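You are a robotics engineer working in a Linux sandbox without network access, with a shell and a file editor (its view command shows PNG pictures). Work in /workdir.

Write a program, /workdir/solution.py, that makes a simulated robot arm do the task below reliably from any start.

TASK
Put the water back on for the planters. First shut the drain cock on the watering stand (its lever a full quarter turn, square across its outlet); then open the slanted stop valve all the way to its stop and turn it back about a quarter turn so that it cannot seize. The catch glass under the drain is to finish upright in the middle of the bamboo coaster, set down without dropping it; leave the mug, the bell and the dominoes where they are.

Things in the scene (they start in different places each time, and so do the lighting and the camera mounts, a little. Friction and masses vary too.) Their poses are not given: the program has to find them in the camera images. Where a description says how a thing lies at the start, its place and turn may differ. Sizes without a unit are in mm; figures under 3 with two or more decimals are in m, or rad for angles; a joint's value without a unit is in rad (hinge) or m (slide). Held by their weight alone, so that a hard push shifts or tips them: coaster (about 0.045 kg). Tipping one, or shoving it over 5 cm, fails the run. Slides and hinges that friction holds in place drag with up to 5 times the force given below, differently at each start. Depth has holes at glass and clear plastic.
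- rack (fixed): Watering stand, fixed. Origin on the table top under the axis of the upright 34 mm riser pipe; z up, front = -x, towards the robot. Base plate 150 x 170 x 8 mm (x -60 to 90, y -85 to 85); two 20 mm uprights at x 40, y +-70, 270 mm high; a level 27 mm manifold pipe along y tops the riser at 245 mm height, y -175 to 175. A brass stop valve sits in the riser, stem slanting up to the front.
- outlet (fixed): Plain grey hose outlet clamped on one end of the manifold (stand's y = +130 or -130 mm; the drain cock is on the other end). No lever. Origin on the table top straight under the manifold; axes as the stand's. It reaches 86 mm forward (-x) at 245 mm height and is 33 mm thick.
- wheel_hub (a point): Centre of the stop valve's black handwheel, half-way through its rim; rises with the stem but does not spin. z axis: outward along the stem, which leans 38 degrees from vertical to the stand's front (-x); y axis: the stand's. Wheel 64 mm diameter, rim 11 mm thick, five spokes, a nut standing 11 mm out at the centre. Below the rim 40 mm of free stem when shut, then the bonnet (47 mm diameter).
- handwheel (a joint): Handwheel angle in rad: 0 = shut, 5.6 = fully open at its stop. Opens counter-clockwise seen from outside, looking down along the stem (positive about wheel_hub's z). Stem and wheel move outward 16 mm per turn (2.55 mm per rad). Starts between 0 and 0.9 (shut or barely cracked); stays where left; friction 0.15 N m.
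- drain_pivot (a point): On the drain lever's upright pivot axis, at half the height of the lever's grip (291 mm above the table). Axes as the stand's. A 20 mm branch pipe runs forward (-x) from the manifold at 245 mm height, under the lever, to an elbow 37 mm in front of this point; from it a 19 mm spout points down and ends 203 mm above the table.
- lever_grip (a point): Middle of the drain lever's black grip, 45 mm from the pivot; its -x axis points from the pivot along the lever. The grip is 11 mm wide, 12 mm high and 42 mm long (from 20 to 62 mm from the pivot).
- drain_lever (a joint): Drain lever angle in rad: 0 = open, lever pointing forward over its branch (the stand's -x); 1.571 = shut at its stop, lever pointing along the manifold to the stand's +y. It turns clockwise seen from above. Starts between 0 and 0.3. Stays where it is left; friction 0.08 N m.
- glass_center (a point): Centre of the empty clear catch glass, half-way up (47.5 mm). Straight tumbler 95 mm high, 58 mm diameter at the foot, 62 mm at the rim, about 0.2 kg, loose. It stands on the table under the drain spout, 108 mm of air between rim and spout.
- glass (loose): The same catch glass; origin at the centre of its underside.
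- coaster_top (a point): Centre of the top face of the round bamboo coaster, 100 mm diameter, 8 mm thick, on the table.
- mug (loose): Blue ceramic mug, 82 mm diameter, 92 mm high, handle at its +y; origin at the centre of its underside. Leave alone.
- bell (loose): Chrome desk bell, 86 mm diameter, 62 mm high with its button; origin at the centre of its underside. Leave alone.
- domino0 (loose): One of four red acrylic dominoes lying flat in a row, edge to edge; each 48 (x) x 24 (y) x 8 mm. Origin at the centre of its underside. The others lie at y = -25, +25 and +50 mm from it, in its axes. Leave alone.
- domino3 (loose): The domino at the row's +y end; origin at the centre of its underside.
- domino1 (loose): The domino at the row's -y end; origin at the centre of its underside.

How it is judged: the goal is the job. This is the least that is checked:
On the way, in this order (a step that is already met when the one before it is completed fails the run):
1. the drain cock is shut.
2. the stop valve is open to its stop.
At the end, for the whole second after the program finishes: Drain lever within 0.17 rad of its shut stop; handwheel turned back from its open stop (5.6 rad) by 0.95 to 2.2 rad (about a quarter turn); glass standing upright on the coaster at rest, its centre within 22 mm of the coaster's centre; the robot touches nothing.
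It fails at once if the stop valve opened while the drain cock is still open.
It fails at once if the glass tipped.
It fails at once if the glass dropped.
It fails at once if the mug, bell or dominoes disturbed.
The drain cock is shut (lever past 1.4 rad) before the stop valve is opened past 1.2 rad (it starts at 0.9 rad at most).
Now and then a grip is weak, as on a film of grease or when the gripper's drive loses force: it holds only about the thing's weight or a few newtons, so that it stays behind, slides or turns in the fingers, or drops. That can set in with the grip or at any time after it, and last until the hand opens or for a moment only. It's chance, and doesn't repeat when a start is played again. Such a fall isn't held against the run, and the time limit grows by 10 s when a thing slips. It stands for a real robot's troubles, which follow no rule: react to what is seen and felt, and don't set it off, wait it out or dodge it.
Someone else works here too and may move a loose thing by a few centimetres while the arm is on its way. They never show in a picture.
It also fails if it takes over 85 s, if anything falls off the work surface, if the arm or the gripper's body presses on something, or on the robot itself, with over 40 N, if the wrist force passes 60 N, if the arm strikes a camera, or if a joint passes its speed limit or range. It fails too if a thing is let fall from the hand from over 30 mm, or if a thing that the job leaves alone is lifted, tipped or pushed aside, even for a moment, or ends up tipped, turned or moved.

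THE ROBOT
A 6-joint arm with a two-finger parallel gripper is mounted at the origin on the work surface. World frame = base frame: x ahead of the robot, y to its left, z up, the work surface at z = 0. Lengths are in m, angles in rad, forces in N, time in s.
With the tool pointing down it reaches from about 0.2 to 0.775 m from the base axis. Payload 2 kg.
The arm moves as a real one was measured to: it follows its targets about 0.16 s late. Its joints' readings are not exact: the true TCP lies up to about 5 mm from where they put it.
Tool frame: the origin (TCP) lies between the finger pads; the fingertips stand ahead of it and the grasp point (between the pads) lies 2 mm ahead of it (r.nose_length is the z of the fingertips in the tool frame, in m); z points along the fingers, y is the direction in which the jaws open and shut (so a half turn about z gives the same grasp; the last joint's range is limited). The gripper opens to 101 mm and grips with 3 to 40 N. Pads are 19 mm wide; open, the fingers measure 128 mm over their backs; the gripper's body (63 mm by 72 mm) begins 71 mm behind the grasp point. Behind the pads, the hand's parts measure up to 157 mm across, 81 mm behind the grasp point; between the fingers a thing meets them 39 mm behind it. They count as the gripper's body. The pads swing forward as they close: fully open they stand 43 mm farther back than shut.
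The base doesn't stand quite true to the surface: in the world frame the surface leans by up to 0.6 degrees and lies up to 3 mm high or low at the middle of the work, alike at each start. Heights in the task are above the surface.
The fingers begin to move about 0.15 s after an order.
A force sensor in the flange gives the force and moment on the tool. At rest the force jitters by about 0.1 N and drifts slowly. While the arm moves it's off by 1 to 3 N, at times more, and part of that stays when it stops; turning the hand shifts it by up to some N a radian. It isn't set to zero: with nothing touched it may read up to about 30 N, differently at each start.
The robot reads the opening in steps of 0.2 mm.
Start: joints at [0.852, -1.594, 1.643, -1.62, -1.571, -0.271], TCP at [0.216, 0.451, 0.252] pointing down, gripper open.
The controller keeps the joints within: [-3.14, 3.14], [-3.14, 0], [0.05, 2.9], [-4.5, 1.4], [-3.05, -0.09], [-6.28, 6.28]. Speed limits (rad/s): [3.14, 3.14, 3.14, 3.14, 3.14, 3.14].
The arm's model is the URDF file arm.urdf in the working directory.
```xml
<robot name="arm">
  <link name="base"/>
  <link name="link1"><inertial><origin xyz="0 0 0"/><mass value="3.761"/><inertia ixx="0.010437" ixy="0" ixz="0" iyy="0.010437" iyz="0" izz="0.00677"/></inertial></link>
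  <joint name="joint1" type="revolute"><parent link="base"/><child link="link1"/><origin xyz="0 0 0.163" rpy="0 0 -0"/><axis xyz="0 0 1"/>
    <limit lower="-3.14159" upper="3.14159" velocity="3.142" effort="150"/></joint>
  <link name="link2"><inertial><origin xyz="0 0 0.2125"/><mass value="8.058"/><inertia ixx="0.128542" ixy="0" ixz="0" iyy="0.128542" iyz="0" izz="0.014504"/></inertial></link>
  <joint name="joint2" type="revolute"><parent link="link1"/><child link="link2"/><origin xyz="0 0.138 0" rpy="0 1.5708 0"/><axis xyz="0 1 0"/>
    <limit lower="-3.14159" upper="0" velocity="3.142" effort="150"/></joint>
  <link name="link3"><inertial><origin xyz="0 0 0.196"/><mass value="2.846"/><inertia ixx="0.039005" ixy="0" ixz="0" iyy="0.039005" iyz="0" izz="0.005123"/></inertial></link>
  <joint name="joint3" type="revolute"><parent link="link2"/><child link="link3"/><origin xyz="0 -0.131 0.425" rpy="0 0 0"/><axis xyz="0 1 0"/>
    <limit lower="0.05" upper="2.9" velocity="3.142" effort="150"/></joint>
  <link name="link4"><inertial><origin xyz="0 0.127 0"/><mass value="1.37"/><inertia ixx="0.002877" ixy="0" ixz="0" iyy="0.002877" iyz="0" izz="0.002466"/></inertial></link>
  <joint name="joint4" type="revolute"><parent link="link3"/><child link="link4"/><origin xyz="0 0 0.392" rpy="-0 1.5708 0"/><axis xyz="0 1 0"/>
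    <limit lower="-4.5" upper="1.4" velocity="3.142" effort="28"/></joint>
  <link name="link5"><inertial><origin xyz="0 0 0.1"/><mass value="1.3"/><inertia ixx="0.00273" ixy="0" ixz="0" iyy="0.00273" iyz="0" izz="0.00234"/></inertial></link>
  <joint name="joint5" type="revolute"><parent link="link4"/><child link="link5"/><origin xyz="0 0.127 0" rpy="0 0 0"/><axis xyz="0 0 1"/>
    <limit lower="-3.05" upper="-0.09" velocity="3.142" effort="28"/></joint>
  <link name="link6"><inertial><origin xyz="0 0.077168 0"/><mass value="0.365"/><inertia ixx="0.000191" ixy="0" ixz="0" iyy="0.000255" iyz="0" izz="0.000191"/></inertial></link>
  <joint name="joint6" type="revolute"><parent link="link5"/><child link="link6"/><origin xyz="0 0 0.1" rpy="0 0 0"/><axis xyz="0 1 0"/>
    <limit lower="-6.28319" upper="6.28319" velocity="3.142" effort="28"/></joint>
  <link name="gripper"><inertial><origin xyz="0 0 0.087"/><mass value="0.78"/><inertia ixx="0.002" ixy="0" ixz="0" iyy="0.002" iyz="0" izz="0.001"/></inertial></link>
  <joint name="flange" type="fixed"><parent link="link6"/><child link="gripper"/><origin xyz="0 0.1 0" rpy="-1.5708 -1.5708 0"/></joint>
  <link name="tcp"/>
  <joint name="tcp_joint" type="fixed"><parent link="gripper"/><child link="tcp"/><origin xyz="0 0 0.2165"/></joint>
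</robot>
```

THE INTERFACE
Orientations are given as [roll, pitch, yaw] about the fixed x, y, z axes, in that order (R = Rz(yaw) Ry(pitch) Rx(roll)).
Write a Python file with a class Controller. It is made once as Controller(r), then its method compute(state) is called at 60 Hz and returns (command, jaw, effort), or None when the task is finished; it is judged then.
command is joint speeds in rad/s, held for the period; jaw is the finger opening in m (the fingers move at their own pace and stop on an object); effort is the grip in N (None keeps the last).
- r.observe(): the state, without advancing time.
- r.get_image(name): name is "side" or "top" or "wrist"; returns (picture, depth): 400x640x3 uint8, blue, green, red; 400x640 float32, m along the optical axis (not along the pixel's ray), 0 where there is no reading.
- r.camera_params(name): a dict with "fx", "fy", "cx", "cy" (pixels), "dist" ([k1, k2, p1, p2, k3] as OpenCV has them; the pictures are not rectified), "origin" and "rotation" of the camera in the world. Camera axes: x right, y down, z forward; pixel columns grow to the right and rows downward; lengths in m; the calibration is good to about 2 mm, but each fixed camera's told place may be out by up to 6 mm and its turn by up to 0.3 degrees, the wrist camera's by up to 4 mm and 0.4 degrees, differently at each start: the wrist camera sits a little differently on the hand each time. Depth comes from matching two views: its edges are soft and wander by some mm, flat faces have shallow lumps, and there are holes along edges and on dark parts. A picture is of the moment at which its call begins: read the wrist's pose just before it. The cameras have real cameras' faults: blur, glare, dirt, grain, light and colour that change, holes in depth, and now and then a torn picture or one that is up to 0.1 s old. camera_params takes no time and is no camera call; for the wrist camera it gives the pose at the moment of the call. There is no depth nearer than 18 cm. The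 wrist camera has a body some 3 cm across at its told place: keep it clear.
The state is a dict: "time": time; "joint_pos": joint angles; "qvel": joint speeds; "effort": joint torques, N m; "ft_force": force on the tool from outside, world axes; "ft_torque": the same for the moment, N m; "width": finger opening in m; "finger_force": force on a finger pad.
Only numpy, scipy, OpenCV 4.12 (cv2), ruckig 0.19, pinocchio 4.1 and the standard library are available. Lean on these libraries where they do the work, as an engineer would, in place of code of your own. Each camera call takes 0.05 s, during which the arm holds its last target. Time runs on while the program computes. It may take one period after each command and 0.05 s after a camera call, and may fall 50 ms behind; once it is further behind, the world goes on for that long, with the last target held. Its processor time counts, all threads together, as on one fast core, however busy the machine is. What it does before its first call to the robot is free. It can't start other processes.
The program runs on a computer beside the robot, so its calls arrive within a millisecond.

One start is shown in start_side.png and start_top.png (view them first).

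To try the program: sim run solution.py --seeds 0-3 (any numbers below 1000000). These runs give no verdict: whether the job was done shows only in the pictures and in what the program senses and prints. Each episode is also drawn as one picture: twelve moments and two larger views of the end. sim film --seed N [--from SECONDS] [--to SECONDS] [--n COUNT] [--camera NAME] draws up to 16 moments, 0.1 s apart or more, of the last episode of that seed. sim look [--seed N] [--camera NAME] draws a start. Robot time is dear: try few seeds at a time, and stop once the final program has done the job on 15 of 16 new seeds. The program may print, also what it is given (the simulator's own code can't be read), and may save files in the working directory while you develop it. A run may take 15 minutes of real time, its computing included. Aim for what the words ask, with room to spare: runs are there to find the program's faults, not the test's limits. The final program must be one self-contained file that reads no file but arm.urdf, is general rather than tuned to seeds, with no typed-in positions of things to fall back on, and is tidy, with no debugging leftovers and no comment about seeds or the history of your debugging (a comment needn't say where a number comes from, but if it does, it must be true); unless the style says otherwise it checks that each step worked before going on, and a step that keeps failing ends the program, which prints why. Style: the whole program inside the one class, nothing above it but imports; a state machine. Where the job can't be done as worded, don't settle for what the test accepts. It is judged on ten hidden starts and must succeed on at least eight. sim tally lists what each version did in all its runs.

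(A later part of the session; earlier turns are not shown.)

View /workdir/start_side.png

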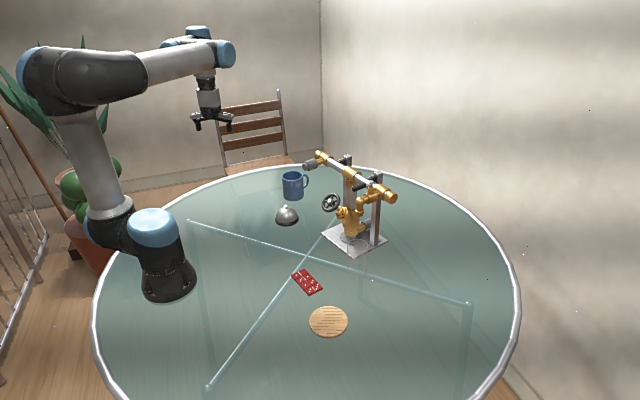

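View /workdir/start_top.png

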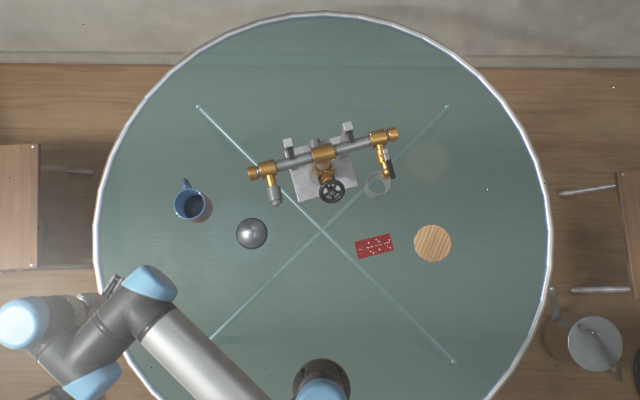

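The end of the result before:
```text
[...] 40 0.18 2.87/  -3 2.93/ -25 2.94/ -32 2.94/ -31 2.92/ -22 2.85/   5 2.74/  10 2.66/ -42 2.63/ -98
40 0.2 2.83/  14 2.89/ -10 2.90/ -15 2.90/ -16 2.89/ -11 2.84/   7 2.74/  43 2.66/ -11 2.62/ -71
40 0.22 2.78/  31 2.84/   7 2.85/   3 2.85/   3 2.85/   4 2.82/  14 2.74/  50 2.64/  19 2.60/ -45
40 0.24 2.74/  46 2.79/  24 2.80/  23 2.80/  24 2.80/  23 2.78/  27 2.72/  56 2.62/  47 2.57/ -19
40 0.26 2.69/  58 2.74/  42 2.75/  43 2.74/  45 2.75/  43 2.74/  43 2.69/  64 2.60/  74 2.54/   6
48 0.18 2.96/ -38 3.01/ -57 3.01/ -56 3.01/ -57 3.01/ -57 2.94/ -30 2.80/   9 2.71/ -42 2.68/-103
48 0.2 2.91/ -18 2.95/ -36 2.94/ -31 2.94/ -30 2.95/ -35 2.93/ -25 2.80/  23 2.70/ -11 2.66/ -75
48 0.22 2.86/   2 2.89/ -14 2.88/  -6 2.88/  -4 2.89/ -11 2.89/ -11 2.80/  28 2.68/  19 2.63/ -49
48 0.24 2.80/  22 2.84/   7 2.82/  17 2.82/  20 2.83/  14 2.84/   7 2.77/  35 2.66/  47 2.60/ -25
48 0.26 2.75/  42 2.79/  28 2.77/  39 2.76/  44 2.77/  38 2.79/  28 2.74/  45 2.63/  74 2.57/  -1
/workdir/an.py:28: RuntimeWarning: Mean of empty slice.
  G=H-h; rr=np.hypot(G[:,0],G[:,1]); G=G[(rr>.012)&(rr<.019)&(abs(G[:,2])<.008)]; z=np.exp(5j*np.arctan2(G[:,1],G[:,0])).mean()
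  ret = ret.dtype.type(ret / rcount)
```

```bash
cd /workdir; cat > solution.py <<'E'
import itertools
from collections import Counter

import cv2
import numpy as np
import pinocchio as pin
import ruckig
from scipy import ndimage, optimize, sparse
from scipy.spatial.transform import Rotation


class Controller:
    """Shuts the drain cock, opens the stop valve and puts the catch glass on the coaster.

    A state machine: each state is a generator that yields one joint target per period
    and returns the name of the next state.

    A hand pose is [x, y, z, heading, tilt, spin]: the TCP; the compass direction in which
    the fingers point; their angle from straight down; the turn about the tool axis. At
    spin 0 the wrist camera is on the hand's near, lower side.
    """

    class Failed(Exception):
        """The job cannot go on; the message says why."""

    DT = 1 / 60
    MAX_VISITS = 5
    UP = np.array([0.0, 0.0, 1.0])

    # Hand.
    OPEN = 0.101
    FINGER_LINK = 0.055
    WRIST_TO_TCP = 0.3165
    CAMERA = (0.087, -0.012, -0.156)
    BUMP_FORCE = 20.0

    # Drain cock; its x and z in the stand's frame.
    DRAIN_Y = 0.13
    PIVOT_X = -0.043
    SPOUT_X = -0.080
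    LEVER_Z = 0.291
    LEVER_SHUT = 1.571

    # Stop valve; the hub's place in the stand's frame is only where the search begins.
    HUB = np.array([-0.080, 0.0, 0.176])
    STEM_TILT = np.radians(38)
    STEM_PITCH = 0.00255
    SPOKE_STEP = 2 * np.pi / 5
    WHEEL_DIAMETER = 0.064
    WHEEL_STOP = 5.6
    WHEEL_REST = WHEEL_STOP - np.pi / 2
    WHEEL_MAX_DRAG = 0.75

    # Glass and coaster.
    GLASS_HEIGHT = 0.095
    GLASS_WIDTH = 0.061
    RIM_RADIUS = 0.0295
    GRIP_HEIGHT = 0.068
    LIFTS = (0.022, 0.125)
    COASTER_RADIUS = 0.05
    COASTER_HEIGHT = 0.008

    def __init__(self, r):
        cv2.setNumThreads(1)
        self.r = r
        self.model = pin.buildModelFromUrdf("arm.urdf")
        self.data = self.model.createData()
        self.tcp = self.model.getFrameId("tcp")
        self.q_low = np.array([-3.14, -3.14, 0.05, -4.5, -3.05, -6.28]) + 0.03
        self.q_high = np.array([3.14, 0.0, 2.9, 1.4, -0.09, 6.28]) - 0.03

        self.state = r.observe()
        self.q = np.array(self.state["joint_pos"])
        position, rotation = self.sensed_tcp()
        spin = self.q[5] - np.pi
        heading = np.arctan2(-rotation[1, 0], -rotation[0, 0]) + spin
        self.pose = np.r_[position, self.wrap(heading), 0.0, spin]
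        self.jaw, self.effort = self.OPEN, 40.0

        self.stand = None           # x, y, z, yaw
        self.drain_side = None
        self.clutter = []           # upright cylinders: x, y, radius, height
        self.coaster = None         # centre of its top face
        self.glass = None           # centre of its foot
        self.lever_angle = None
        self.hub = None             # where the hub is at wheel angle 0
        self.wheel_angle = None
        self.wheel_drag = self.WHEEL_MAX_DRAG
        self.force_bias = None
        self.overturned = False
        self.stop_reached = False
        self.grip_width = None

        self.states = {step.__name__: step for step in (
            self.survey, self.check_lever, self.push_lever,
            self.find_wheel, self.turn_wheel, self.check_wheel,
            self.reach_glass, self.lift_glass, self.carry_glass, self.recover_glass,
            self.place_glass, self.check_glass)}
        self.visits = Counter()
        self.enter("survey")

    # ------------------------------------------------------------------ state machine

    def compute(self, state):
        self.state = state
        try:
            while self.name != "done":
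                try:
                    target = next(self.step)
                except StopIteration as end:
                    self.enter(end.value)
                else:
                    speeds = np.clip((target - self.q) / self.DT, -2.8, 2.8)
                    self.q = self.q + speeds * self.DT
                    return speeds, self.jaw, self.effort
        except self.Failed as reason:
            self.report(f"giving up: {reason}")
        return None

    def enter(self, name):
        self.name = name
        self.visits[name] += 1
        if self.visits[name] > self.MAX_VISITS:
            raise self.Failed(f"still no success after {self.MAX_VISITS} tries")
        if name != "done":
            self.step = self.states[name]()

    def report(self, text):
        print(f"{self.state['time']:5.1f} s {self.name}: {text}")

    # ------------------------------------------------------------------ states

    def survey(self):
        """Find the stand, the coaster and the things to keep clear of from above."""
        view = self.look("top")
        points = self.cloud(view)
        if self.find_stand(points):
            self.scan_table(view)
        if self.coaster is None:
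            self.report("stand or coaster not seen")
            yield from self.hold(0.3)
            return "survey"
        viewpoint = self.lever_viewpoint()
        above = self.pose + 0.3 * (viewpoint - self.pose)
        above[2] = viewpoint[2] + 0.03
        yield from self.move(above, viewpoint)
        return "check_lever"

    def check_lever(self):
        yield from self.move(self.lever_viewpoint())
        yield from self.open_hand()
        points = self.cloud(self.look("wrist"))
        angle = self.measure_lever(points) if self.fit_stand(points) else None
        if angle is None:
            self.report("lever not seen")
            return "check_lever"
        self.lever_angle = angle
        self.report(f"lever at {angle:.2f} rad")
        return "find_wheel" if angle > self.LEVER_SHUT - 0.08 else "push_lever"

    def push_lever(self):
        """Sweep the lever round with the shut fingers until its stop is felt."""
        self.jaw = 0.0
        angle = self.lever_angle - 0.25
        start = self.pusher_pose(angle)
        yield from self.move(self.raised(start, 0.035))
        yield from self.settle_jaws()
        yield from self.move(start, speed=0.12)
        tare = self.tool_force()
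        speed, drag = 0.0, 0.0
        while angle < self.LEVER_SHUT + 0.25:
            push = (self.tool_force() - tare)[0]
            if angle < self.LEVER_SHUT - 0.15:
                drag = max(drag, push)
            if push > min(drag + 8.0, 25.0):
                break
            wanted = np.clip(3.0 * (self.LEVER_SHUT - 0.08 - angle), 0.16, 1.0)
            speed = min(speed + 4.0 * self.DT, wanted)
            angle += speed * self.DT
            yield self.aim(self.pusher_pose(angle))
        self.report(f"drag {drag:.1f} N, ended with {push:.1f} N at {angle:.2f} rad")
        clear = self.pusher_pose(angle - 0.25)
        yield from self.move(clear, settle=False)
        yield from self.move(self.raised(clear, 0.04), settle=False)
        self.jaw = self.OPEN
        return "check_lever"

    def find_wheel(self):
        """Look at the wheel from two opposite spins, which cancels the camera's offset."""
        self.hub = self.to_world(self.HUB)
        if self.visits["find_wheel"] == 1:
            via = self.wheel_pose(0.17, -np.pi / 2)
        else:
            via = self.pose
        yield from self.move(via, self.wheel_pose(0.09, -np.pi))
        first, first_force = self.measure_wheel(), self.tool_force()
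        yield from self.move(self.wheel_pose(0.09, 0.0))
        second, second_force = self.measure_wheel(), self.tool_force()
        if first is None or second is None or np.linalg.norm(first[0] - second[0]) > 0.02:
            self.report("wheel not seen clearly")
            return "find_wheel"
        # The wheel starts between 0 and 0.9 rad, less than the step from spoke to spoke.
        self.wheel_angle = self.spoke_angle(second[1], near=0.45)
        self.hub = (first[0] + second[0]) / 2 - self.stem() * self.STEM_PITCH * self.wheel_angle
        # The sensor's offset has a part that turns with the hand and a part that does not.
        fixed = (second_force - first_force) * [0.5, 0.5, 0.0]
        self.force_bias = second_force - fixed, self.rotation(self.pose) @ fixed
        self.report(f"wheel at {self.wheel_angle:.2f} rad")
        return "turn_wheel"

    def turn_wheel(self):
        """Grip the wheel, open it to the stop if that is still to do, and turn it back."""
        spin = self.pose[5]
        if spin - (self.WHEEL_STOP - self.wheel_angle) < -7.3:
            spin = 0.0
            yield from self.move(self.wheel_pose(0.09, spin), settle=False)
        rim = self.STEM_PITCH * self.wheel_angle - self.tcp_lead(self.WHEEL_DIAMETER)
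        self.jaw = 0.082
        yield from self.move(self.wheel_pose(rim, spin), speed=0.15)
        tare = self.state["ft_torque"] @ self.stem()
        if (yield from self.close_on(self.WHEEL_DIAMETER, 40.0, comply=True)):
            if not self.stop_reached:
                self.stop_reached = yield from self.twist_to_stop(tare)
            if self.stop_reached:
                yield from self.twist_to_rest()
        yield from self.open_hand()
        yield from self.move(self.wheel_pose(0.09, self.pose[5]), speed=0.2)
        return "check_wheel"

    def check_wheel(self):
        """Read the wheel's angle: the stem's rise tells which spoke is which."""
        sighting = self.measure_wheel()
        if sighting is None:
            self.report("wheel not seen")
            yield from self.move(self.wheel_pose(0.09, self.pose[5] + 0.4))
            return "check_wheel"
        hub, phase = sighting
        rough = (hub - self.hub) @ self.stem() / self.STEM_PITCH
        self.wheel_angle = self.spoke_angle(phase, near=rough)
        self.report(f"wheel at {self.wheel_angle:.2f} rad ({rough:.2f} by the stem's rise)")
        if self.overturned and self.wheel_angle > self.WHEEL_STOP - 0.06:
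            self.stop_reached = True
        if not self.stop_reached or abs(self.wheel_angle - self.WHEEL_REST) > 0.25:
            return "turn_wheel"
        self.glass = self.to_world([self.SPOUT_X, self.drain_side * self.DRAIN_Y, 0.0])
        away = self.grasp_pose(self.glass, self.stand[3], self.STEM_TILT, back=0.18)
        between = self.wheel_pose(0.14, (self.pose[5] + away[5]) / 2)
        yield from self.move(between, away)
        return "reach_glass"

    def reach_glass(self):
        """Close in on the glass in stages, looking again at each in case it was moved."""
        self.scan_table(self.look("top"))
        if not self.locate_glass(reach=0.09):
            yield from self.move(self.backed(self.pose, 0.03))
            return "reach_glass"
        heading, tilt = self.choose_grasp()
        for back in (0.09, 0.04):
            expected = self.glass
            yield from self.move(self.grasp_pose(self.glass, heading, tilt, back), speed=0.2)
            if not self.locate_glass(reach=0.06) or np.linalg.norm(self.glass - expected) > 0.012:
                self.report("the glass is not where it was")
                yield from self.move(self.backed(self.pose, 0.13 - back))
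                return "reach_glass"
        yield from self.move(self.grasp_pose(self.glass, heading, tilt), speed=0.1)
        return "lift_glass"

    def lift_glass(self):
        if not (yield from self.close_on(self.GLASS_WIDTH, 35.0)):
            return "recover_glass"
        yield from self.move(self.raised(self.pose, self.LIFTS[0]), speed=0.06)
        return "recover_glass" if self.slipping() or not self.sees_glass_held() else "carry_glass"

    def carry_glass(self):
        """Carry the glass low round the obstacles until it hangs over the coaster."""
        route = self.plan_route(self.coaster)
        if not (yield from self.move(*route, speed=0.13, stop_if=self.slipping)):
            return "recover_glass"
        if not self.sees_glass_held():
            return "recover_glass"
        if not self.locate_coaster():
            self.scan_table(self.look("top"))
            return "carry_glass"
        miss = (self.coaster - self.held_foot())[:2]
        self.report(f"coaster {np.linalg.norm(miss) * 1000:.0f} mm from the glass")
        if np.linalg.norm(miss) > 0.015:
            return "carry_glass"
        yield from self.move(self.pose + np.r_[miss, 0, 0, 0, 0], speed=0.06)
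        return "place_glass"

    def recover_glass(self):
        """Stand the glass where it is, let go and back off for a new grip."""
        self.report("the glass is not held firmly")
        yield from self.set_down(self.glass[2])
        return "reach_glass"

    def place_glass(self):
        yield from self.set_down(self.coaster[2])
        return "check_glass"

    def check_glass(self):
        if not (self.locate_coaster() and self.locate_glass(reach=0.06)):
            yield from self.move(self.backed(self.pose, 0.02))
            return "check_glass"
        miss = np.linalg.norm((self.glass - self.coaster)[:2])
        self.report(f"glass stands {miss * 1000:.0f} mm from the coaster's centre")
        return "done" if miss < 0.013 else "reach_glass"

    # ------------------------------------------------------------------ handling

    def settle_jaws(self):
        """Wait until the fingers stand where they were sent."""
        for _ in range(120):
            if abs(self.state["width"] - self.jaw) < 0.003:
                return
            yield self.q
        raise self.Failed("the fingers are blocked")

    def open_hand(self):
        self.jaw = self.OPEN
        yield from self.settle_jaws()

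    def close_on(self, width, effort, comply=False):
        """Close the fingers; true if they stop on something of this width."""
        self.jaw, self.effort = 0.0, effort
        widths = []
        while len(widths) < 30 or (np.ptp(widths[-15:]) > 0.0003 and len(widths) < 120):
            widths.append(self.state["width"])
            yield self.twist(0.0) if comply else self.q
        self.grip_width = self.state["width"]
        self.report(f"gripped {self.grip_width * 1000:.1f} mm with {self.state['finger_force']:.0f} N")
        return abs(self.grip_width - width) < 0.006

    def twist(self, speed):
        """One period of screw motion on the stem, giving way to forces on the hand."""
        turning, fixed = self.force_bias
        force = self.state["ft_force"] - self.sensed_tcp()[1] @ turning - fixed
        size = np.linalg.norm(force)
        give = force * np.clip(size - 4.0, 0.0, 30.0) / max(size, 1.0) * 0.0002
        if size > 45.0:
            raise self.Failed("the hand binds on the wheel")
        rate = np.r_[self.stem() * self.STEM_PITCH * speed + give, 0.0, 0.0, -speed]
        self.wheel_angle += speed * self.DT
        return self.aim(self.pose + rate * self.DT)

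    def twist_to_stop(self, tare):
        """Open the valve; true if the torque rose where the stop should be."""
        start, speed, torques = self.wheel_angle, 0.0, []
        self.overturned = False
        while self.wheel_angle < self.WHEEL_STOP + 0.5:
            torque = tare - self.state["ft_torque"] @ self.stem()
            hand_angle = self.wheel_angle - (self.state["joint_pos"][5] - self.q[5])
            if hand_angle > self.WHEEL_STOP - 0.15:
                if torque > self.wheel_drag + 0.4:
                    self.report(f"stop felt at {hand_angle:.2f} rad with {torque:.2f} N m "
                                f"(drag {self.wheel_drag:.2f} N m)")
                    self.wheel_angle += self.WHEEL_STOP - hand_angle
                    return True
            elif hand_angle > start + 0.15:
                torques.append(torque)
                self.wheel_drag = np.percentile(torques, 80)
                if len(torques) > 30 and max(torques[-20:]) < 0.35 * self.wheel_drag:
                    self.report("the fingers slip on the wheel")
                    return False
            wanted = np.clip(3.0 * (self.WHEEL_STOP - self.wheel_angle), 0.3, 1.5)
            speed = min(speed + 4.0 * self.DT, wanted)
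            yield self.twist(speed)
        self.report("no stop felt")
        self.overturned = True
        self.wheel_drag = self.WHEEL_MAX_DRAG
        return False

    def twist_to_rest(self):
        begin = self.wheel_angle
        travel = self.WHEEL_REST - begin
        for share in self.profile(abs(travel) / 1.3):
            yield self.twist((begin + share * travel - self.wheel_angle) / self.DT)
        for _ in range(12):
            yield self.twist(0.0)

    def slipping(self):
        """The glass tapers, so the fingers close a little when it slides down."""
        return self.state["width"] < self.grip_width - 0.0005

    def set_down(self, level):
        """Lower the glass until it is felt to stand, let go and back off."""
        yield from self.hold(0.2)
        tare = self.state["ft_force"][2]
        while (gap := self.held_foot()[2] - level) > -0.008:
            if self.state["ft_force"][2] - tare > 5.0:
                break
            speed = np.clip(2.5 * (gap - 0.006), 0.008, 0.06)
            yield self.aim(self.raised(self.pose, -speed * self.DT))
        self.report(f"set down with {self.state['ft_force'][2] - tare:.1f} N")
        yield self.aim(self.raised(self.pose, (self.sensed_tcp()[0][2] - self.pose[2]) / 2))
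        self.glass = np.r_[self.held_foot()[:2], level]
        yield from self.open_hand()
        yield from self.move(self.backed(self.pose, 0.12), speed=0.2)

    # ------------------------------------------------------------------ poses

    def lever_viewpoint(self):
        return np.r_[self.to_world([-0.06, self.drain_side * 0.08, 0.36]), self.stand[3], 0.0, 0.0]

    def pusher_pose(self, angle):
        """Shut fingers whose side just touches the lever's grip at this lever angle."""
        along = np.array([-np.cos(angle), np.sin(angle), 0.0])
        ahead = np.array([np.sin(angle), np.cos(angle), 0.0])
        point = self.pivot() + 0.047 * along - 0.015 * ahead + 0.003 * self.UP
        return np.r_[self.to_world(point), self.stand[3], 0.0, angle - np.pi / 2]

    def wheel_pose(self, out, spin):
        return np.r_[self.hub + out * self.stem(), self.stand[3], self.STEM_TILT, spin]

    def grasp_pose(self, foot, heading, tilt, back=0.0):
        spin = 0.0 if self.pose[5] > -np.pi else -2 * np.pi
        pose = np.r_[foot + self.GRIP_HEIGHT * self.UP, heading, tilt, spin]
        return self.backed(pose, back - self.tcp_lead(self.GLASS_WIDTH))

    def held_foot(self):
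        """Where the foot of the glass is while it sits properly in the hand."""
        return self.backed(self.pose, self.tcp_lead(self.GLASS_WIDTH))[:3] - self.GRIP_HEIGHT * self.UP

    def tcp_lead(self, width):
        """How far the TCP is ahead of the pads' middle; they swing back as they open."""
        shut = 0.0576
        sine = min(shut + width / 2 / self.FINGER_LINK, 1.0)
        return self.FINGER_LINK * (np.sqrt(1 - shut ** 2) - np.sqrt(1 - sine ** 2)) - 0.002

    def backed(self, pose, distance):
        return np.r_[pose[:3] - distance * self.rotation(pose)[:, 2], pose[3:]]

    def raised(self, pose, height):
        return np.r_[pose[:3] + height * self.UP, pose[3:]]

    def pivot(self):
        return np.array([self.PIVOT_X, self.drain_side * self.DRAIN_Y, self.LEVER_Z])

    def wheel_axes(self):
        return Rotation.from_euler("ZY", [self.stand[3], -self.STEM_TILT]).as_matrix()

    def stem(self):
        return self.wheel_axes()[:, 2]

    def to_world(self, local):
        return self.stand[:3] + pin.rpy.rpyToMatrix(0.0, 0.0, self.stand[3]) @ local

    @staticmethod
    def to_stand(points, stand):
        return (points - stand[:3]) @ pin.rpy.rpyToMatrix(0.0, 0.0, stand[3])

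    @staticmethod
    def rotation(pose):
        return Rotation.from_euler("ZYZ", pose[..., 3:] * [1, -1, 1] + [0, np.pi, 0]).as_matrix()

    @staticmethod
    def wrap(angle, period=2 * np.pi):
        return (angle + period / 2) % period - period / 2

    # ------------------------------------------------------------------ motion

    def sensed_tcp(self):
        pin.forwardKinematics(self.model, self.data, np.asarray(self.state["joint_pos"]))
        frame = pin.updateFramePlacement(self.model, self.data, self.tcp)
        return frame.translation.copy(), frame.rotation.copy()

    def tool_force(self):
        return self.state["ft_force"] @ self.sensed_tcp()[1]

    def solve(self, pose, q):
        """Inverse kinematics by damped Newton steps from nearby joints."""
        rotation = self.rotation(pose)
        for _ in range(30):
            jacobian = pin.computeFrameJacobian(self.model, self.data, q, self.tcp, pin.LOCAL_WORLD_ALIGNED)
            frame = pin.updateFramePlacement(self.model, self.data, self.tcp)
            error = np.r_[pose[:3] - frame.translation, pin.log3(rotation @ frame.rotation.T)]
            if np.abs(error).max() < 1e-6 and np.all((q > self.q_low) & (q < self.q_high)):
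                return q
            q = q + np.linalg.solve(jacobian.T @ jacobian + 1e-6 * np.eye(6), jacobian.T @ error)
        raise self.Failed(f"pose {np.round(pose, 3)} is out of reach")

    def aim(self, pose):
        self.pose = pose
        return self.solve(pose, self.q)

    def hold(self, seconds):
        for _ in range(round(seconds / self.DT)):
            yield self.q

    def profile(self, cruise_time):
        """Jerk-limited shares of a way, one per period; at full speed it takes cruise_time."""
        length = max(cruise_time, 1e-4)
        request, trajectory = ruckig.InputParameter(1), ruckig.Trajectory(1)
        request.current_position, request.target_position = [0.0], [length]
        request.max_velocity, request.max_acceleration, request.max_jerk = [1.0], [4.0], [40.0]
        ruckig.Ruckig(1).calculate(request, trajectory)
        for time in np.arange(self.DT, trajectory.duration + self.DT, self.DT):
            yield trajectory.at_time(min(time, trajectory.duration))[0][0] / length

    def path_through(self, poses):
        """Closely spaced poses from the present one on, with the corners rounded."""
        poses = np.vstack([self.pose, poses])
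        steps = np.linalg.norm(np.diff(poses, axis=0) * [1, 1, 1, 0.1, 0.1, 0.05], axis=1)
        marks = np.r_[0.0, np.cumsum(steps + 1e-9)]
        dense = self.interpolate(np.linspace(0, marks[-1], int(marks[-1] / 0.003) + 2), marks, poses)
        padded = np.pad(dense, ((16, 16), (0, 0)), mode="reflect", reflect_type="odd")
        return ndimage.gaussian_filter1d(padded, 4.0, axis=0)[16:-16]

    @staticmethod
    def interpolate(at, marks, rows):
        return np.stack([np.interp(at, marks, column) for column in rows.T], axis=-1)

    def move(self, *poses, speed=0.35, settle=True, stop_if=None):
        """Move through the poses; false if stop_if cut the move short."""
        path = self.path_through(poses)
        joints = [self.q]
        for pose in path[1:]:
            joints.append(self.solve(pose, joints[-1]))
        joints = np.array(joints)
        times = np.maximum(np.linalg.norm(np.diff(path[:, :3], axis=0), axis=1) / speed,
                           (np.abs(np.diff(joints, axis=0)) / [1.3, 1.3, 1.5, 1.8, 1.8, 2.4]).max(axis=1))
        marks = np.r_[0.0, np.cumsum(times + 1e-9)]
        tare = self.tool_force()
        for share in self.profile(marks[-1]):
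            if np.linalg.norm(self.tool_force() - tare) > self.BUMP_FORCE + 15.0:
                raise self.Failed("the hand ran into something")
            if stop_if and stop_if():
                # The arm lags its target: take the target back to where the arm is now.
                here = np.linalg.norm(joints - self.state["joint_pos"], axis=1).argmin()
                for pose in np.linspace(self.pose, path[here], 7)[1:]:
                    yield self.aim(pose)
                return False
            self.pose = self.interpolate(share * marks[-1], marks, path)
            yield self.interpolate(share * marks[-1], marks, joints)
        for _ in range(40 if settle else 0):
            if np.abs(self.state["joint_pos"] - self.q).max() < 0.0006:
                break
            yield self.q
        return True

    # ------------------------------------------------------------------ clearance and planning

    def stand_parts(self):
        """The stand as rounded boxes in its own frame: centre, half sizes, radius."""
        y = self.drain_side * self.DRAIN_Y
        return np.array([
            [0, 0, 0.245, 0, 0.162, 0, 0.0135],         # manifold
            [0, 0, 0.245, 0, 0.015, 0, 0.018],          # its three tees
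            [0, y, 0.245, 0, 0.01, 0, 0.018],
            [0, -y, 0.245, 0, 0.01, 0, 0.018],
            [0, 0.165, 0.245, 0, 0, 0, 0.016],          # its caps
            [0, -0.165, 0.245, 0, 0, 0, 0.016],
            [0, 0, 0.12, 0, 0, 0.12, 0.017],            # riser
            [0.04, 0.07, 0.135, 0.01, 0.01, 0.135, 0],  # uprights
            [0.04, -0.07, 0.135, 0.01, 0.01, 0.135, 0],
            [-0.04, y, 0.245, 0.04, 0, 0, 0.011],       # drain branch and spout
            [-0.08, y, 0.228, 0, 0, 0.017, 0.0095],
            [-0.03, -y, 0.245, 0.03, 0, 0, 0.01],       # hose outlet
            [-0.06, -y, 0.245, 0.012, 0, 0, 0.0165],
            [0.015, 0, 0.004, 0.075, 0.085, 0.004, 0],  # base plate
        ])

    def stand_obstacles(self):
        """The stand with generous shapes for its valve body, wheel and shut lever."""
        y = self.drain_side * self.DRAIN_Y
        return np.vstack([self.stand_parts(),
                          [-0.02, 0, 0.1, 0, 0, 0.02, 0.04],
                          [-0.086, 0, 0.184, 0, 0, 0, 0.036],
                          [self.PIVOT_X, y + 0.026, 0.28, 0, 0.03, 0.01, 0.01]])

    @staticmethod
    def box_distance(points, boxes):
        nearest = np.full(len(points), np.inf)
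        x, y, z = points.T
        for cx, cy, cz, hx, hy, hz, radius in boxes:
            dx, dy, dz = np.abs(x - cx) - hx, np.abs(y - cy) - hy, np.abs(z - cz) - hz
            outside = np.sqrt(np.maximum(dx, 0) ** 2 + np.maximum(dy, 0) ** 2 + np.maximum(dz, 0) ** 2)
            inside = np.minimum(np.maximum(np.maximum(dx, dy), dz), 0)
            nearest = np.minimum(nearest, outside + inside - radius)
        return nearest

    def clearance(self, centres, radii):
        """Least gap to the scene for each set of spheres (sets x spheres x 3)."""
        points = centres.reshape(-1, 3)
        gap = self.box_distance(self.to_stand(points, self.stand), self.stand_obstacles())
        for x, y, radius, height in self.clutter:
            aside = np.maximum(np.hypot(points[:, 0] - x, points[:, 1] - y) - radius, 0)
            gap = np.minimum(gap, np.hypot(aside, np.maximum(points[:, 2] - self.stand[2] - height, 0)))
        return (gap.reshape(centres.shape[:2]) - radii).min(axis=1)

    def hand_clearance(self, poses, width):
        """Gap between hand and scene; minus infinity where the arm would fold onto itself."""
        swing = self.tcp_lead(width) + 0.002
        spheres = [[*self.CAMERA, 0.022]]
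        spheres += [[0, 0, z, 0.043] for z in (-0.105, -0.14, -0.18, -0.22, -0.27, -self.WRIST_TO_TCP)]
        for side in (-1, 1):
            spheres += [[0, side * (width / 2 + 0.006), 0.006 - swing, 0.012],
                        [0, side * (width / 2 + 0.012), -0.035 - swing, 0.02]]
        spheres = np.array(spheres)
        rotations = self.rotation(poses)
        gap = self.clearance(poses[:, None, :3] + spheres[:, :3] @ rotations.transpose(0, 2, 1), spheres[:, 3])
        wrist = poses[:, :3] - self.WRIST_TO_TCP * rotations[:, :, 2]
        radius = np.hypot(wrist[:, 0], wrist[:, 1])
        turn = self.wrap(poses[:, 3] - np.arctan2(wrist[:, 1], wrist[:, 0]))
        reachable = (radius > 0.135 + 0.165 * poses[:, 4]) & (radius < 0.72) & (np.abs(turn) < 1.5)
        return np.where(reachable, gap, -np.inf)

    def glass_clearance(self, feet):
        edge = [[0.031 * np.cos(a), 0.031 * np.sin(a), 0, 0] for a in np.arange(8) * np.pi / 4]
        spheres = np.array(edge + [[0, 0, 0.033, 0.033], [0, 0, 0.07, 0.036]])
        return self.clearance(feet[:, None] + spheres[:, :3], spheres[:, 3])

    def choose_grasp(self):
        """Heading and tilt with room for the way in and the lift, near the present ones."""
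        options = []
        for turn, tilt in itertools.product(np.radians(np.arange(-60, 61, 15)), np.radians([34, 40, 46, 52])):
            heading = self.pose[3] + turn
            grasp = self.grasp_pose(self.glass, heading, tilt)
            ready = self.backed(grasp, 0.09)
            way = np.vstack([np.linspace(self.pose, ready, 4)[1:], np.linspace(ready, grasp, 5)])
            lift = np.array([grasp, self.raised(grasp, self.LIFTS[0])])
            gap = min(self.hand_clearance(way, self.OPEN).min(), self.hand_clearance(lift, self.GLASS_WIDTH).min())
            options.append((min(gap, 0.022) - 0.004 * abs(turn) - 0.01 * tilt, gap, heading, tilt))
        _, gap, heading, tilt = max(options)
        if gap < 0.003:
            raise self.Failed("no room to take hold of the glass")
        self.report(f"grasp tilted {np.degrees(tilt):.0f} deg with {gap * 1000:.0f} mm to spare")
        return heading, tilt

    def plan_route(self, goal):
        """Cheapest way to the goal on a lattice of place, lift and heading.

        Tight gaps cost more, and so does the high lift: a glass that slips from low down
        stays standing.
        """
        cell, turn = 0.02, np.radians(18)
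        foot = self.held_foot()
        counts = np.round((goal - foot)[:2] / cell).astype(int)
        axes = [cell * np.arange(min(n, 0) - 10, max(n, 0) + 11) for n in counts]
        axes += [np.array(self.LIFTS) - self.LIFTS[0], turn * np.arange(-5, 6)]
        shape = tuple(map(len, axes))
        shifts = np.stack(np.meshgrid(*axes, indexing="ij"), axis=-1).reshape(-1, 4)
        feet = foot + shifts[:, :3]
        poses = np.tile(self.pose, (len(shifts), 1))
        poses[:, 3] += shifts[:, 3]
        lead = self.tcp_lead(self.GLASS_WIDTH) * self.rotation(poses)[:, :, 2]
        poses[:, :3] = feet + self.GRIP_HEIGHT * self.UP + lead

        gap = np.minimum(self.hand_clearance(poses, self.GLASS_WIDTH),
                         np.repeat(self.glass_clearance(feet[::shape[3]]), shape[3]))
        price = 1 + (0.03 / np.maximum(gap, 1e-4)) ** 2 + 15 * (shifts[:, 2] > 0)
        index = np.arange(len(shifts)).reshape(shape)
        moves = [(x, y, 0, h) for x, y, h in itertools.product((-1, 0, 1), repeat=3) if (x, y, h) > (0, 0, 0)]
        sources, sinks, costs = [], [], []
        for move in moves + [(0, 0, 1, 0)]:
            a = index[tuple(slice(max(-m, 0), n - max(m, 0)) for m, n in zip(move, shape))].ravel()
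            b = index[tuple(slice(max(m, 0), n - max(-m, 0)) for m, n in zip(move, shape))].ravel()
            sources.append(a)
            sinks.append(b)
            costs.append(np.linalg.norm((shifts[b[0]] - shifts[a[0]]) * [1, 1, 1, 0.06]) * (price[a] + price[b]))
        graph = sparse.csr_matrix((np.concatenate(costs), (np.concatenate(sources), np.concatenate(sinks))),
                                  shape=(index.size, index.size))
        start = np.abs(shifts).sum(axis=1).argmin()
        cost, previous = sparse.csgraph.dijkstra(graph, directed=False, indices=start, return_predecessors=True)

        ends = index[max(counts[0], 0) + 10, max(counts[1], 0) + 10, 0]
        poses[ends, :2] += (goal - feet[ends[0]])[:2]
        leaving = [[self.backed(self.raised(pose, -0.014), back) for back in (0.0, 0.06, 0.12)] for pose in poses[ends]]
        room = self.hand_clearance(np.reshape(leaving, (-1, 6)), self.OPEN).reshape(-1, 3).min(axis=1)
        nodes = [ends[np.argmin(cost[ends] + 0.3 * (0.03 / np.maximum(room, 1e-4)) ** 2)]]
        while previous[nodes[-1]] not in (start, -9999):
            nodes.append(previous[nodes[-1]])
        if gap[nodes].min() < 0.003:
            raise self.Failed("no free way to the coaster")
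        self.report(f"route of {len(nodes)} steps with {gap[nodes].min() * 1000:.0f} mm to spare")
        return poses[nodes[::-1]]

    # ------------------------------------------------------------------ vision

    def look(self, name):
        """Camera, picture and depth; the median of three shots, against grain and torn ones."""
        camera = dict(self.r.camera_params(name))
        camera["axes"] = Rotation.from_euler("xyz", camera["rotation"]).as_matrix()
        shots = [self.r.get_image(name) for _ in range(3)]
        picture, depth = (np.maximum(np.minimum(a, b), np.minimum(np.maximum(a, b), c)) for a, b, c in zip(*shots))
        return camera, picture.astype(np.float32), depth

    @staticmethod
    def rays(camera, rows, columns):
        local = np.c_[(columns - camera["cx"]) / camera["fx"], (rows - camera["cy"]) / camera["fy"], np.ones(len(rows))]
        return local @ camera["axes"].T

    def cloud(self, view):
        camera, _, depth = view
        rows, columns = np.nonzero(depth > 0)
        return camera["origin"] + self.rays(camera, rows, columns) * depth[rows, columns, None]

    @staticmethod
    def blobs(points, cell=0.008):
        """Split points into groups that hang together on the table's plane."""
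        if len(points) == 0:
            return []
        cells = ((points[:, :2] - points[:, :2].min(axis=0)) / cell).astype(int)
        taken = np.zeros(cells.max(axis=0) + 1, bool)
        taken[tuple(cells.T)] = True
        labels = ndimage.label(taken, np.ones((3, 3)))[0][tuple(cells.T)]
        return [points[labels == k] for k in np.nonzero(np.bincount(labels) > 100)[0]]

    def find_stand(self, points):
        """Pick out the manifold by its height and length, then fit the whole stand."""
        level = points[(np.abs(points[:, 2] - 0.25) < 0.03) & (np.hypot(points[:, 0], points[:, 1]) < 1.0)]
        for blob in sorted(self.blobs(level), key=len, reverse=True):
            yaws = np.arange(-1.3, 1.3, 0.01)
            depths = blob[:, :2] @ [np.cos(yaws), np.sin(yaws)]
            yaw = yaws[np.argmax((np.abs(depths - np.median(depths, axis=0)) < 0.012).sum(axis=0))]
            local = self.to_stand(blob, np.array([0.0, 0.0, 0.0, yaw]))
            low, high = np.percentile(local[:, 1], [0.5, 99.5])
            if abs(high - low - 0.35) > 0.04:
                continue
            self.stand = np.array([0.0, 0.0, 0.0, yaw])
            self.stand[:3] = self.to_world([np.median(local[:, 0]), (low + high) / 2, 0.0])
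            x, y, z = self.to_stand(points, self.stand).T
            lever = (np.abs(z - 0.297) < 0.018) & (np.abs(x + 0.07) < 0.045) & (np.abs(np.abs(y) - 0.135) < 0.035)
            if lever.sum() > 15:
                self.drain_side = 1 if np.median(y[lever]) > 0 else -1
                if self.fit_stand(points):
                    return True
        return False

    def fit_stand(self, points):
        """Refine the stand's pose on its upper pipework; true if the fit is good."""
        parts = self.stand_parts()
        local = self.to_stand(points, self.stand)
        near = (np.abs(local - [0, 0, 0.215]) < [0.11, 0.2, 0.065]).all(axis=1)
        points = points[near][self.box_distance(local[near], parts) < 0.018]
        if len(points) < 500:
            return False
        points = points[::len(points) // 500]
        fit = optimize.least_squares(lambda stand: self.box_distance(self.to_stand(points, stand), parts),
                                     self.stand, loss="cauchy", f_scale=0.002, x_scale=[1, 1, 1, 8], ftol=1e-5)
        if np.median(np.abs(fit.fun)) > 0.004:
            return False
        self.stand = fit.x
        return True

    def scan_table(self, view):
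        """Note the coaster and the loose things that the top camera can see."""
        camera, picture, _ = view
        points = self.cloud(view)
        height = points[:, 2] - self.stand[2]
        points = points[(height > -0.015) & (height < 0.11) & (np.hypot(points[:, 0], points[:, 1]) < 0.95)]
        points = points[self.box_distance(self.to_stand(points, self.stand), self.stand_obstacles()) > 0.014]
        seen = []
        for blob in self.blobs(points):
            centre, radius = cv2.minEnclosingCircle(blob[:, :2].astype(np.float32))
            top = np.percentile(blob[:, 2], 97) - self.stand[2]
            spread = np.sqrt(np.linalg.eigvalsh(np.cov(blob[:, :2].T)))
            if top < 0.03 and np.all(np.abs(2 * spread - self.COASTER_RADIUS) < 0.007):
                self.coaster = np.r_[centre, self.stand[2] + self.COASTER_HEIGHT]
            elif top > 0.03 and radius < 0.08 and np.hypot(*centre) > 0.15:
                seen.append([*centre, radius, top + 0.008])
        # The dominoes give no depth, but they are red.
        blue, green, red = cv2.split(cv2.blur(picture, (3, 3)))
        rays = self.rays(camera, *np.nonzero(red > 1.6 * np.maximum(green, blue) + 5))
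        points = camera["origin"] + rays * (self.stand[2] + 0.008 - camera["origin"][2]) / rays[:, 2:]
        for blob in self.blobs(points):
            centre, radius = cv2.minEnclosingCircle(blob[:, :2].astype(np.float32))
            if 0.035 < radius < 0.07 and np.hypot(*centre) < 0.8:
                seen.append([*centre, radius, 0.008])
        self.clutter += [new for new in seen if all(
            np.hypot(new[0] - old[0], new[1] - old[1]) + new[2] > old[2] + 0.006 for old in self.clutter)]

    def measure_lever(self, points):
        x, y, z = (self.to_stand(points, self.stand) - self.pivot()).T
        grip = (np.abs(z - 0.004) < 0.008) & (np.abs(np.hypot(x, y) - 0.047) < 0.02)
        return np.median(np.arctan2(y[grip], -x[grip])) if grip.sum() > 60 else None

    def measure_wheel(self):
        """The hub's centre and the spokes' angle about the stem, or None."""
        axes = self.wheel_axes()
        local = (self.cloud(self.look("wrist")) - self.hub) @ axes
        local = local[(np.abs(local[:, 2] - 0.008) < 0.025) & (np.hypot(local[:, 0], local[:, 1]) < 0.045)]
        if len(local) < 500:
            return None
        centre = np.median(local, axis=0) - 0.004 * self.UP

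        def off_rim(centre, points):
            x, y, z = (points - centre).T
            return np.hypot(np.hypot(x, y) - 0.0265, z) - 0.0055

        for tolerance in (0.006, 0.003):
            rim = local[off_rim(centre, local) < tolerance]
            if len(rim) < 300:
                return None
            centre = optimize.least_squares(off_rim, centre, args=(rim,), loss="soft_l1", f_scale=0.001).x
        x, y, z = (local - centre).T
        spokes = (np.abs(np.hypot(x, y) - 0.0155) < 0.0035) & (np.abs(z) < 0.008)
        harmonic = np.exp(5j * np.arctan2(y[spokes], x[spokes])).sum() / max(spokes.sum(), 60)
        if abs(harmonic) < 0.25:
            return None
        return self.hub + axes @ centre, np.angle(harmonic) / 5

    def spoke_angle(self, phase, near):
        """The wheel angle that puts the spokes at this phase and is closest to a guess."""
        return near + self.wrap(phase - near, self.SPOKE_STEP)

    @staticmethod
    def match_circle(camera, feature, centre, reach, radius, profile, heights):
        """Best (score, centre) of a level circle near centre, at one of the heights above it.

        The feature image is laid onto each level and correlated with a template whose
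        weights are profile(distance outside the circle).
        """
        step = 0.0007
        margin = int((radius + 0.009) / step)
        half = int(reach / step)
        span = np.arange(-margin, margin + 1) * step
        template = profile(np.hypot(*np.meshgrid(span, span)) - radius).astype(np.float32)
        intrinsics = np.array([[camera["fx"], 0, camera["cx"]], [0, camera["fy"], camera["cy"]], [0, 0, 1]])
        best = (-np.inf, centre)
        for height in heights:
            corner = centre + [-(half + margin) * step, -(half + margin) * step, height]
            plane = intrinsics @ camera["axes"].T @ np.c_[[step, 0, 0], [0, step, 0], corner - camera["origin"]]
            flat = cv2.warpPerspective(feature, plane, (2 * (half + margin) + 1,) * 2,
                                       flags=cv2.INTER_LINEAR | cv2.WARP_INVERSE_MAP)
            _, score, _, (x, y) = cv2.minMaxLoc(cv2.matchTemplate(flat, template, cv2.TM_CCORR))
            if score > best[0]:
                best = score, centre + [(x - half) * step, (y - half) * step, height]
        return best

    def match_rim(self, view, foot, reach, heights):
        """Score and foot of the glass, whose rim shows as a thin bright line."""
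        camera, picture, _ = view
        grey = cv2.GaussianBlur(picture.mean(axis=2), (0, 0), 0.9)
        lines = cv2.morphologyEx(grey, cv2.MORPH_TOPHAT, np.ones((9, 9), np.uint8))
        feature = np.tanh(lines / (cv2.blur(grey, (15, 15)) + 10) / 0.08)

        def ring(off):
            line, band = np.exp(-(off / 0.001) ** 2), np.exp(-(off / 0.003) ** 2)
            return line / line.sum() - band / band.sum()

        rim = foot + self.GLASS_HEIGHT * self.UP
        score, rim = self.match_circle(camera, feature, rim, reach, self.RIM_RADIUS, ring, heights)
        return score, rim - self.GLASS_HEIGHT * self.UP

    def locate_glass(self, reach):
        score, foot = self.match_rim(self.look("wrist"), self.glass, reach, np.linspace(-0.006, 0.006, 7))
        self.report(f"rim matches {score:.2f} at {np.round(foot, 3)}")
        if score < 0.075:
            return False
        self.glass = np.r_[foot[:2], self.glass[2]]
        return True

    def sees_glass_held(self):
        score, foot = self.match_rim(self.look("wrist"), self.held_foot(), 0.015, np.arange(-0.026, 0.009, 0.002))
        self.report(f"held rim matches {score:.2f} at {np.round(foot - self.held_foot(), 3)}")
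        return score > 0.05 and self.held_foot()[2] - foot[2] < 0.011

    def locate_coaster(self):
        """Find the coaster's edge, inside which the colour is warmer, with the wrist camera."""
        camera, picture, _ = self.look("wrist")
        blue, green, red = cv2.split(cv2.GaussianBlur(picture, (0, 0), 1.2))
        warmth = (red - (green + blue) / 2) / (red + green + blue + 15)

        def edge(off):
            weights = -off * np.exp(-(off / 0.004) ** 2)
            inner, outer = np.maximum(weights, 0), np.maximum(-weights, 0)
            return inner / inner.sum() - outer / outer.sum()

        feature = np.tanh((warmth - np.median(warmth)) / 0.08)
        score, centre = self.match_circle(camera, feature, self.coaster, 0.07, self.COASTER_RADIUS, edge, [0.0])
        self.report(f"coaster matches {score:.2f} at {np.round(centre, 3)}")
        if score < 0.12:
            return False
        self.coaster = centre
        return True
E
cat > dbg.py <<'E'
import sys, pickle, numpy as np, traceback
sys.path.insert(0,'/workdir')
import solution
class Controller(solution.Controller):
    def __init__(s,r):
        s.views=[]; s.log=[]; super().__init__(r); s.tag='%.4f'%r.camera_params('top')['origin'][0]
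    def look(s,n):
        v=super().look(n); s.views.append(dict(n=n,name=s.name,t=s.state['time'],cam=v[0],im=v[1].astype('uint8'),d=v[2],**{k:np.copy(getattr(s,k)) for k in ['pose','stand','glass','coaster','hub','drain_side']})); return v
    def compute(s,st):
        try: o=super().compute(st)
        except Exception: traceback.print_exc(file=sys.stdout); o=None
        s.log.append(dict(st,name=s.name,q=s.q.copy(),pose=s.pose.copy(),wa=s.wheel_angle,jaw=s.jaw))
        if o is None or st['time']>84.5:
            pickle.dump(dict(views=s.views,log=s.log,clutter=s.clutter,stand=s.stand,fb=s.force_bias),open(f'/workdir/data/r_{s.tag}.pkl','wb')); print('saved',s.tag,s.stand.round(3),np.round(s.clutter,3).tolist()); return None
        return o
E
time sim run dbg.py --seeds 0
```

```text
seed 0: ran (74.44 s, 0.23 s of it while the program computed)
  peaks (forces smoothed over 0.04 s; joint_speed as a share of its limit): {'wrist_N': 21.13, 'joint_speed': 0.76}
  printed:
      2.8 s check_lever: lever at 0.16 rad
      8.2 s push_lever: drag 7.4 N, ended with 15.9 N at 1.56 rad
     10.1 s check_lever: lever at 1.52 rad
     14.5 s find_wheel: wheel at 0.28 rad
     16.5 s turn_wheel: gripped 62.6 mm with 41 N
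     20.9 s turn_wheel: stop felt at 5.60 rad with 0.61 N m (drag 0.18 N m)
     24.4 s check_wheel: wheel at 4.04 rad (4.05 by the stem's rise)
     26.5 s reach_glass: rim matches 0.17 at [ 0.451 -0.063  0.001]
     26.5 s reach_glass: grasp tilted 34 deg with 23 mm to spare
     27.9 s reach_glass: rim matches 0.20 at [ 0.45  -0.062  0.001]
     29.0 s reach_glass: rim matches 0.21 at [ 0.451 -0.062  0.001]
     31.2 s lift_glass: gripped 59.8 mm with 6 N
     32.1 s recover_glass: the glass is not held firmly
     33.8 s recover_glass: set down with 5.2 N
     35.6 s reach_glass: rim matches 0.18 at [ 0.456 -0.063  0.001]
     35.6 s reach_glass: grasp tilted 40 deg with 30 mm to spare
     36.9 s reach_glass: rim matches 0.17 at [ 0.456 -0.063  0.001]
     38.0 s reach_glass: rim matches 0.20 at [ 0.456 -0.063  0.001]
     40.0 s lift_glass: gripped 59.0 mm with 43 N
     41.0 s lift_glass: held rim matches 0.05 at [ 0.006 -0.011 -0.026]
     41.0 s recover_glass: the glass is not held firmly
     43.2 s recover_glass: set down with 5.7 N
     45.0 s reach_glass: rim matches 0.16 at [ 0.458 -0.061  0.001]
     45.0 s reach_glass: grasp tilted 40 deg with 29 mm to spare
     46.2 s reach_glass: rim matches 0.17 at [ 0.458 -0.061  0.001]
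     47.3 s reach_glass: rim matches 0.20 at [ 0.458 -0.061  0.001]
     49.3 s lift_glass: gripped 59.0 mm with 42 N
     50.3 s lift_glass: held rim matches 0.05 at [-0.013  0.007 -0.018]
     50.3 s recover_glass: the glass is not held firmly
     52.5 s recover_glass: set down with 5.2 N
     54.4 s reach_glass: rim matches 0.16 at [ 0.46  -0.06   0.001]
     54.4 s reach_glass: grasp tilted 40 deg with 29 mm to spare
     55.5 s reach_glass: rim matches 0.17 at [ 0.457 -0.057  0.003]
     56.6 s reach_glass: rim matches 0.20 at [ 0.461 -0.06   0.001]
     58.6 s lift_glass: gripped 59.0 mm with 42 N
     59.6 s lift_glass: held rim matches 0.05 at [-0.015  0.008 -0.016]
     59.6 s recover_glass: the glass is not held firmly
     61.8 s recover_glass: set down with 5.3 N
     63.7 s reach_glass: rim matches 0.16 at [ 0.462 -0.058  0.001]
     63.7 s reach_glass: grasp tilted 40 deg with 29 mm to spare
     64.8 s reach_glass: rim matches 0.18 at [ 0.462 -0.058  0.001]
     65.9 s reach_glass: rim matches 0.20 at [ 0.463 -0.058  0.001]
     67.9 s lift_glass: gripped 59.0 mm with 42 N
     68.9 s lift_glass: held rim matches 0.05 at [-0.014  0.008 -0.016]
     68.9 s recover_glass: the glass is not held firmly
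     71.1 s recover_glass: set down with 5.6 N
     73.0 s reach_glass: giving up: still no success after 5 tries
    saved 0.3157 [ 0.596 -0.015  0.001 -0.633] [[0.377, 0.17, 0.043, 0.061], [0.507, -0.349, 0.058, 0.092], [0.669, -0.039, 0.058, 0.076], [0.442, -0.173, 0.05, 0.008]]
seed 0 drawn, picture: /workdir/pics/film_7_0.png
1 run

real	2m10.804s
user	0m0.020s
sys	0m0.012s
```

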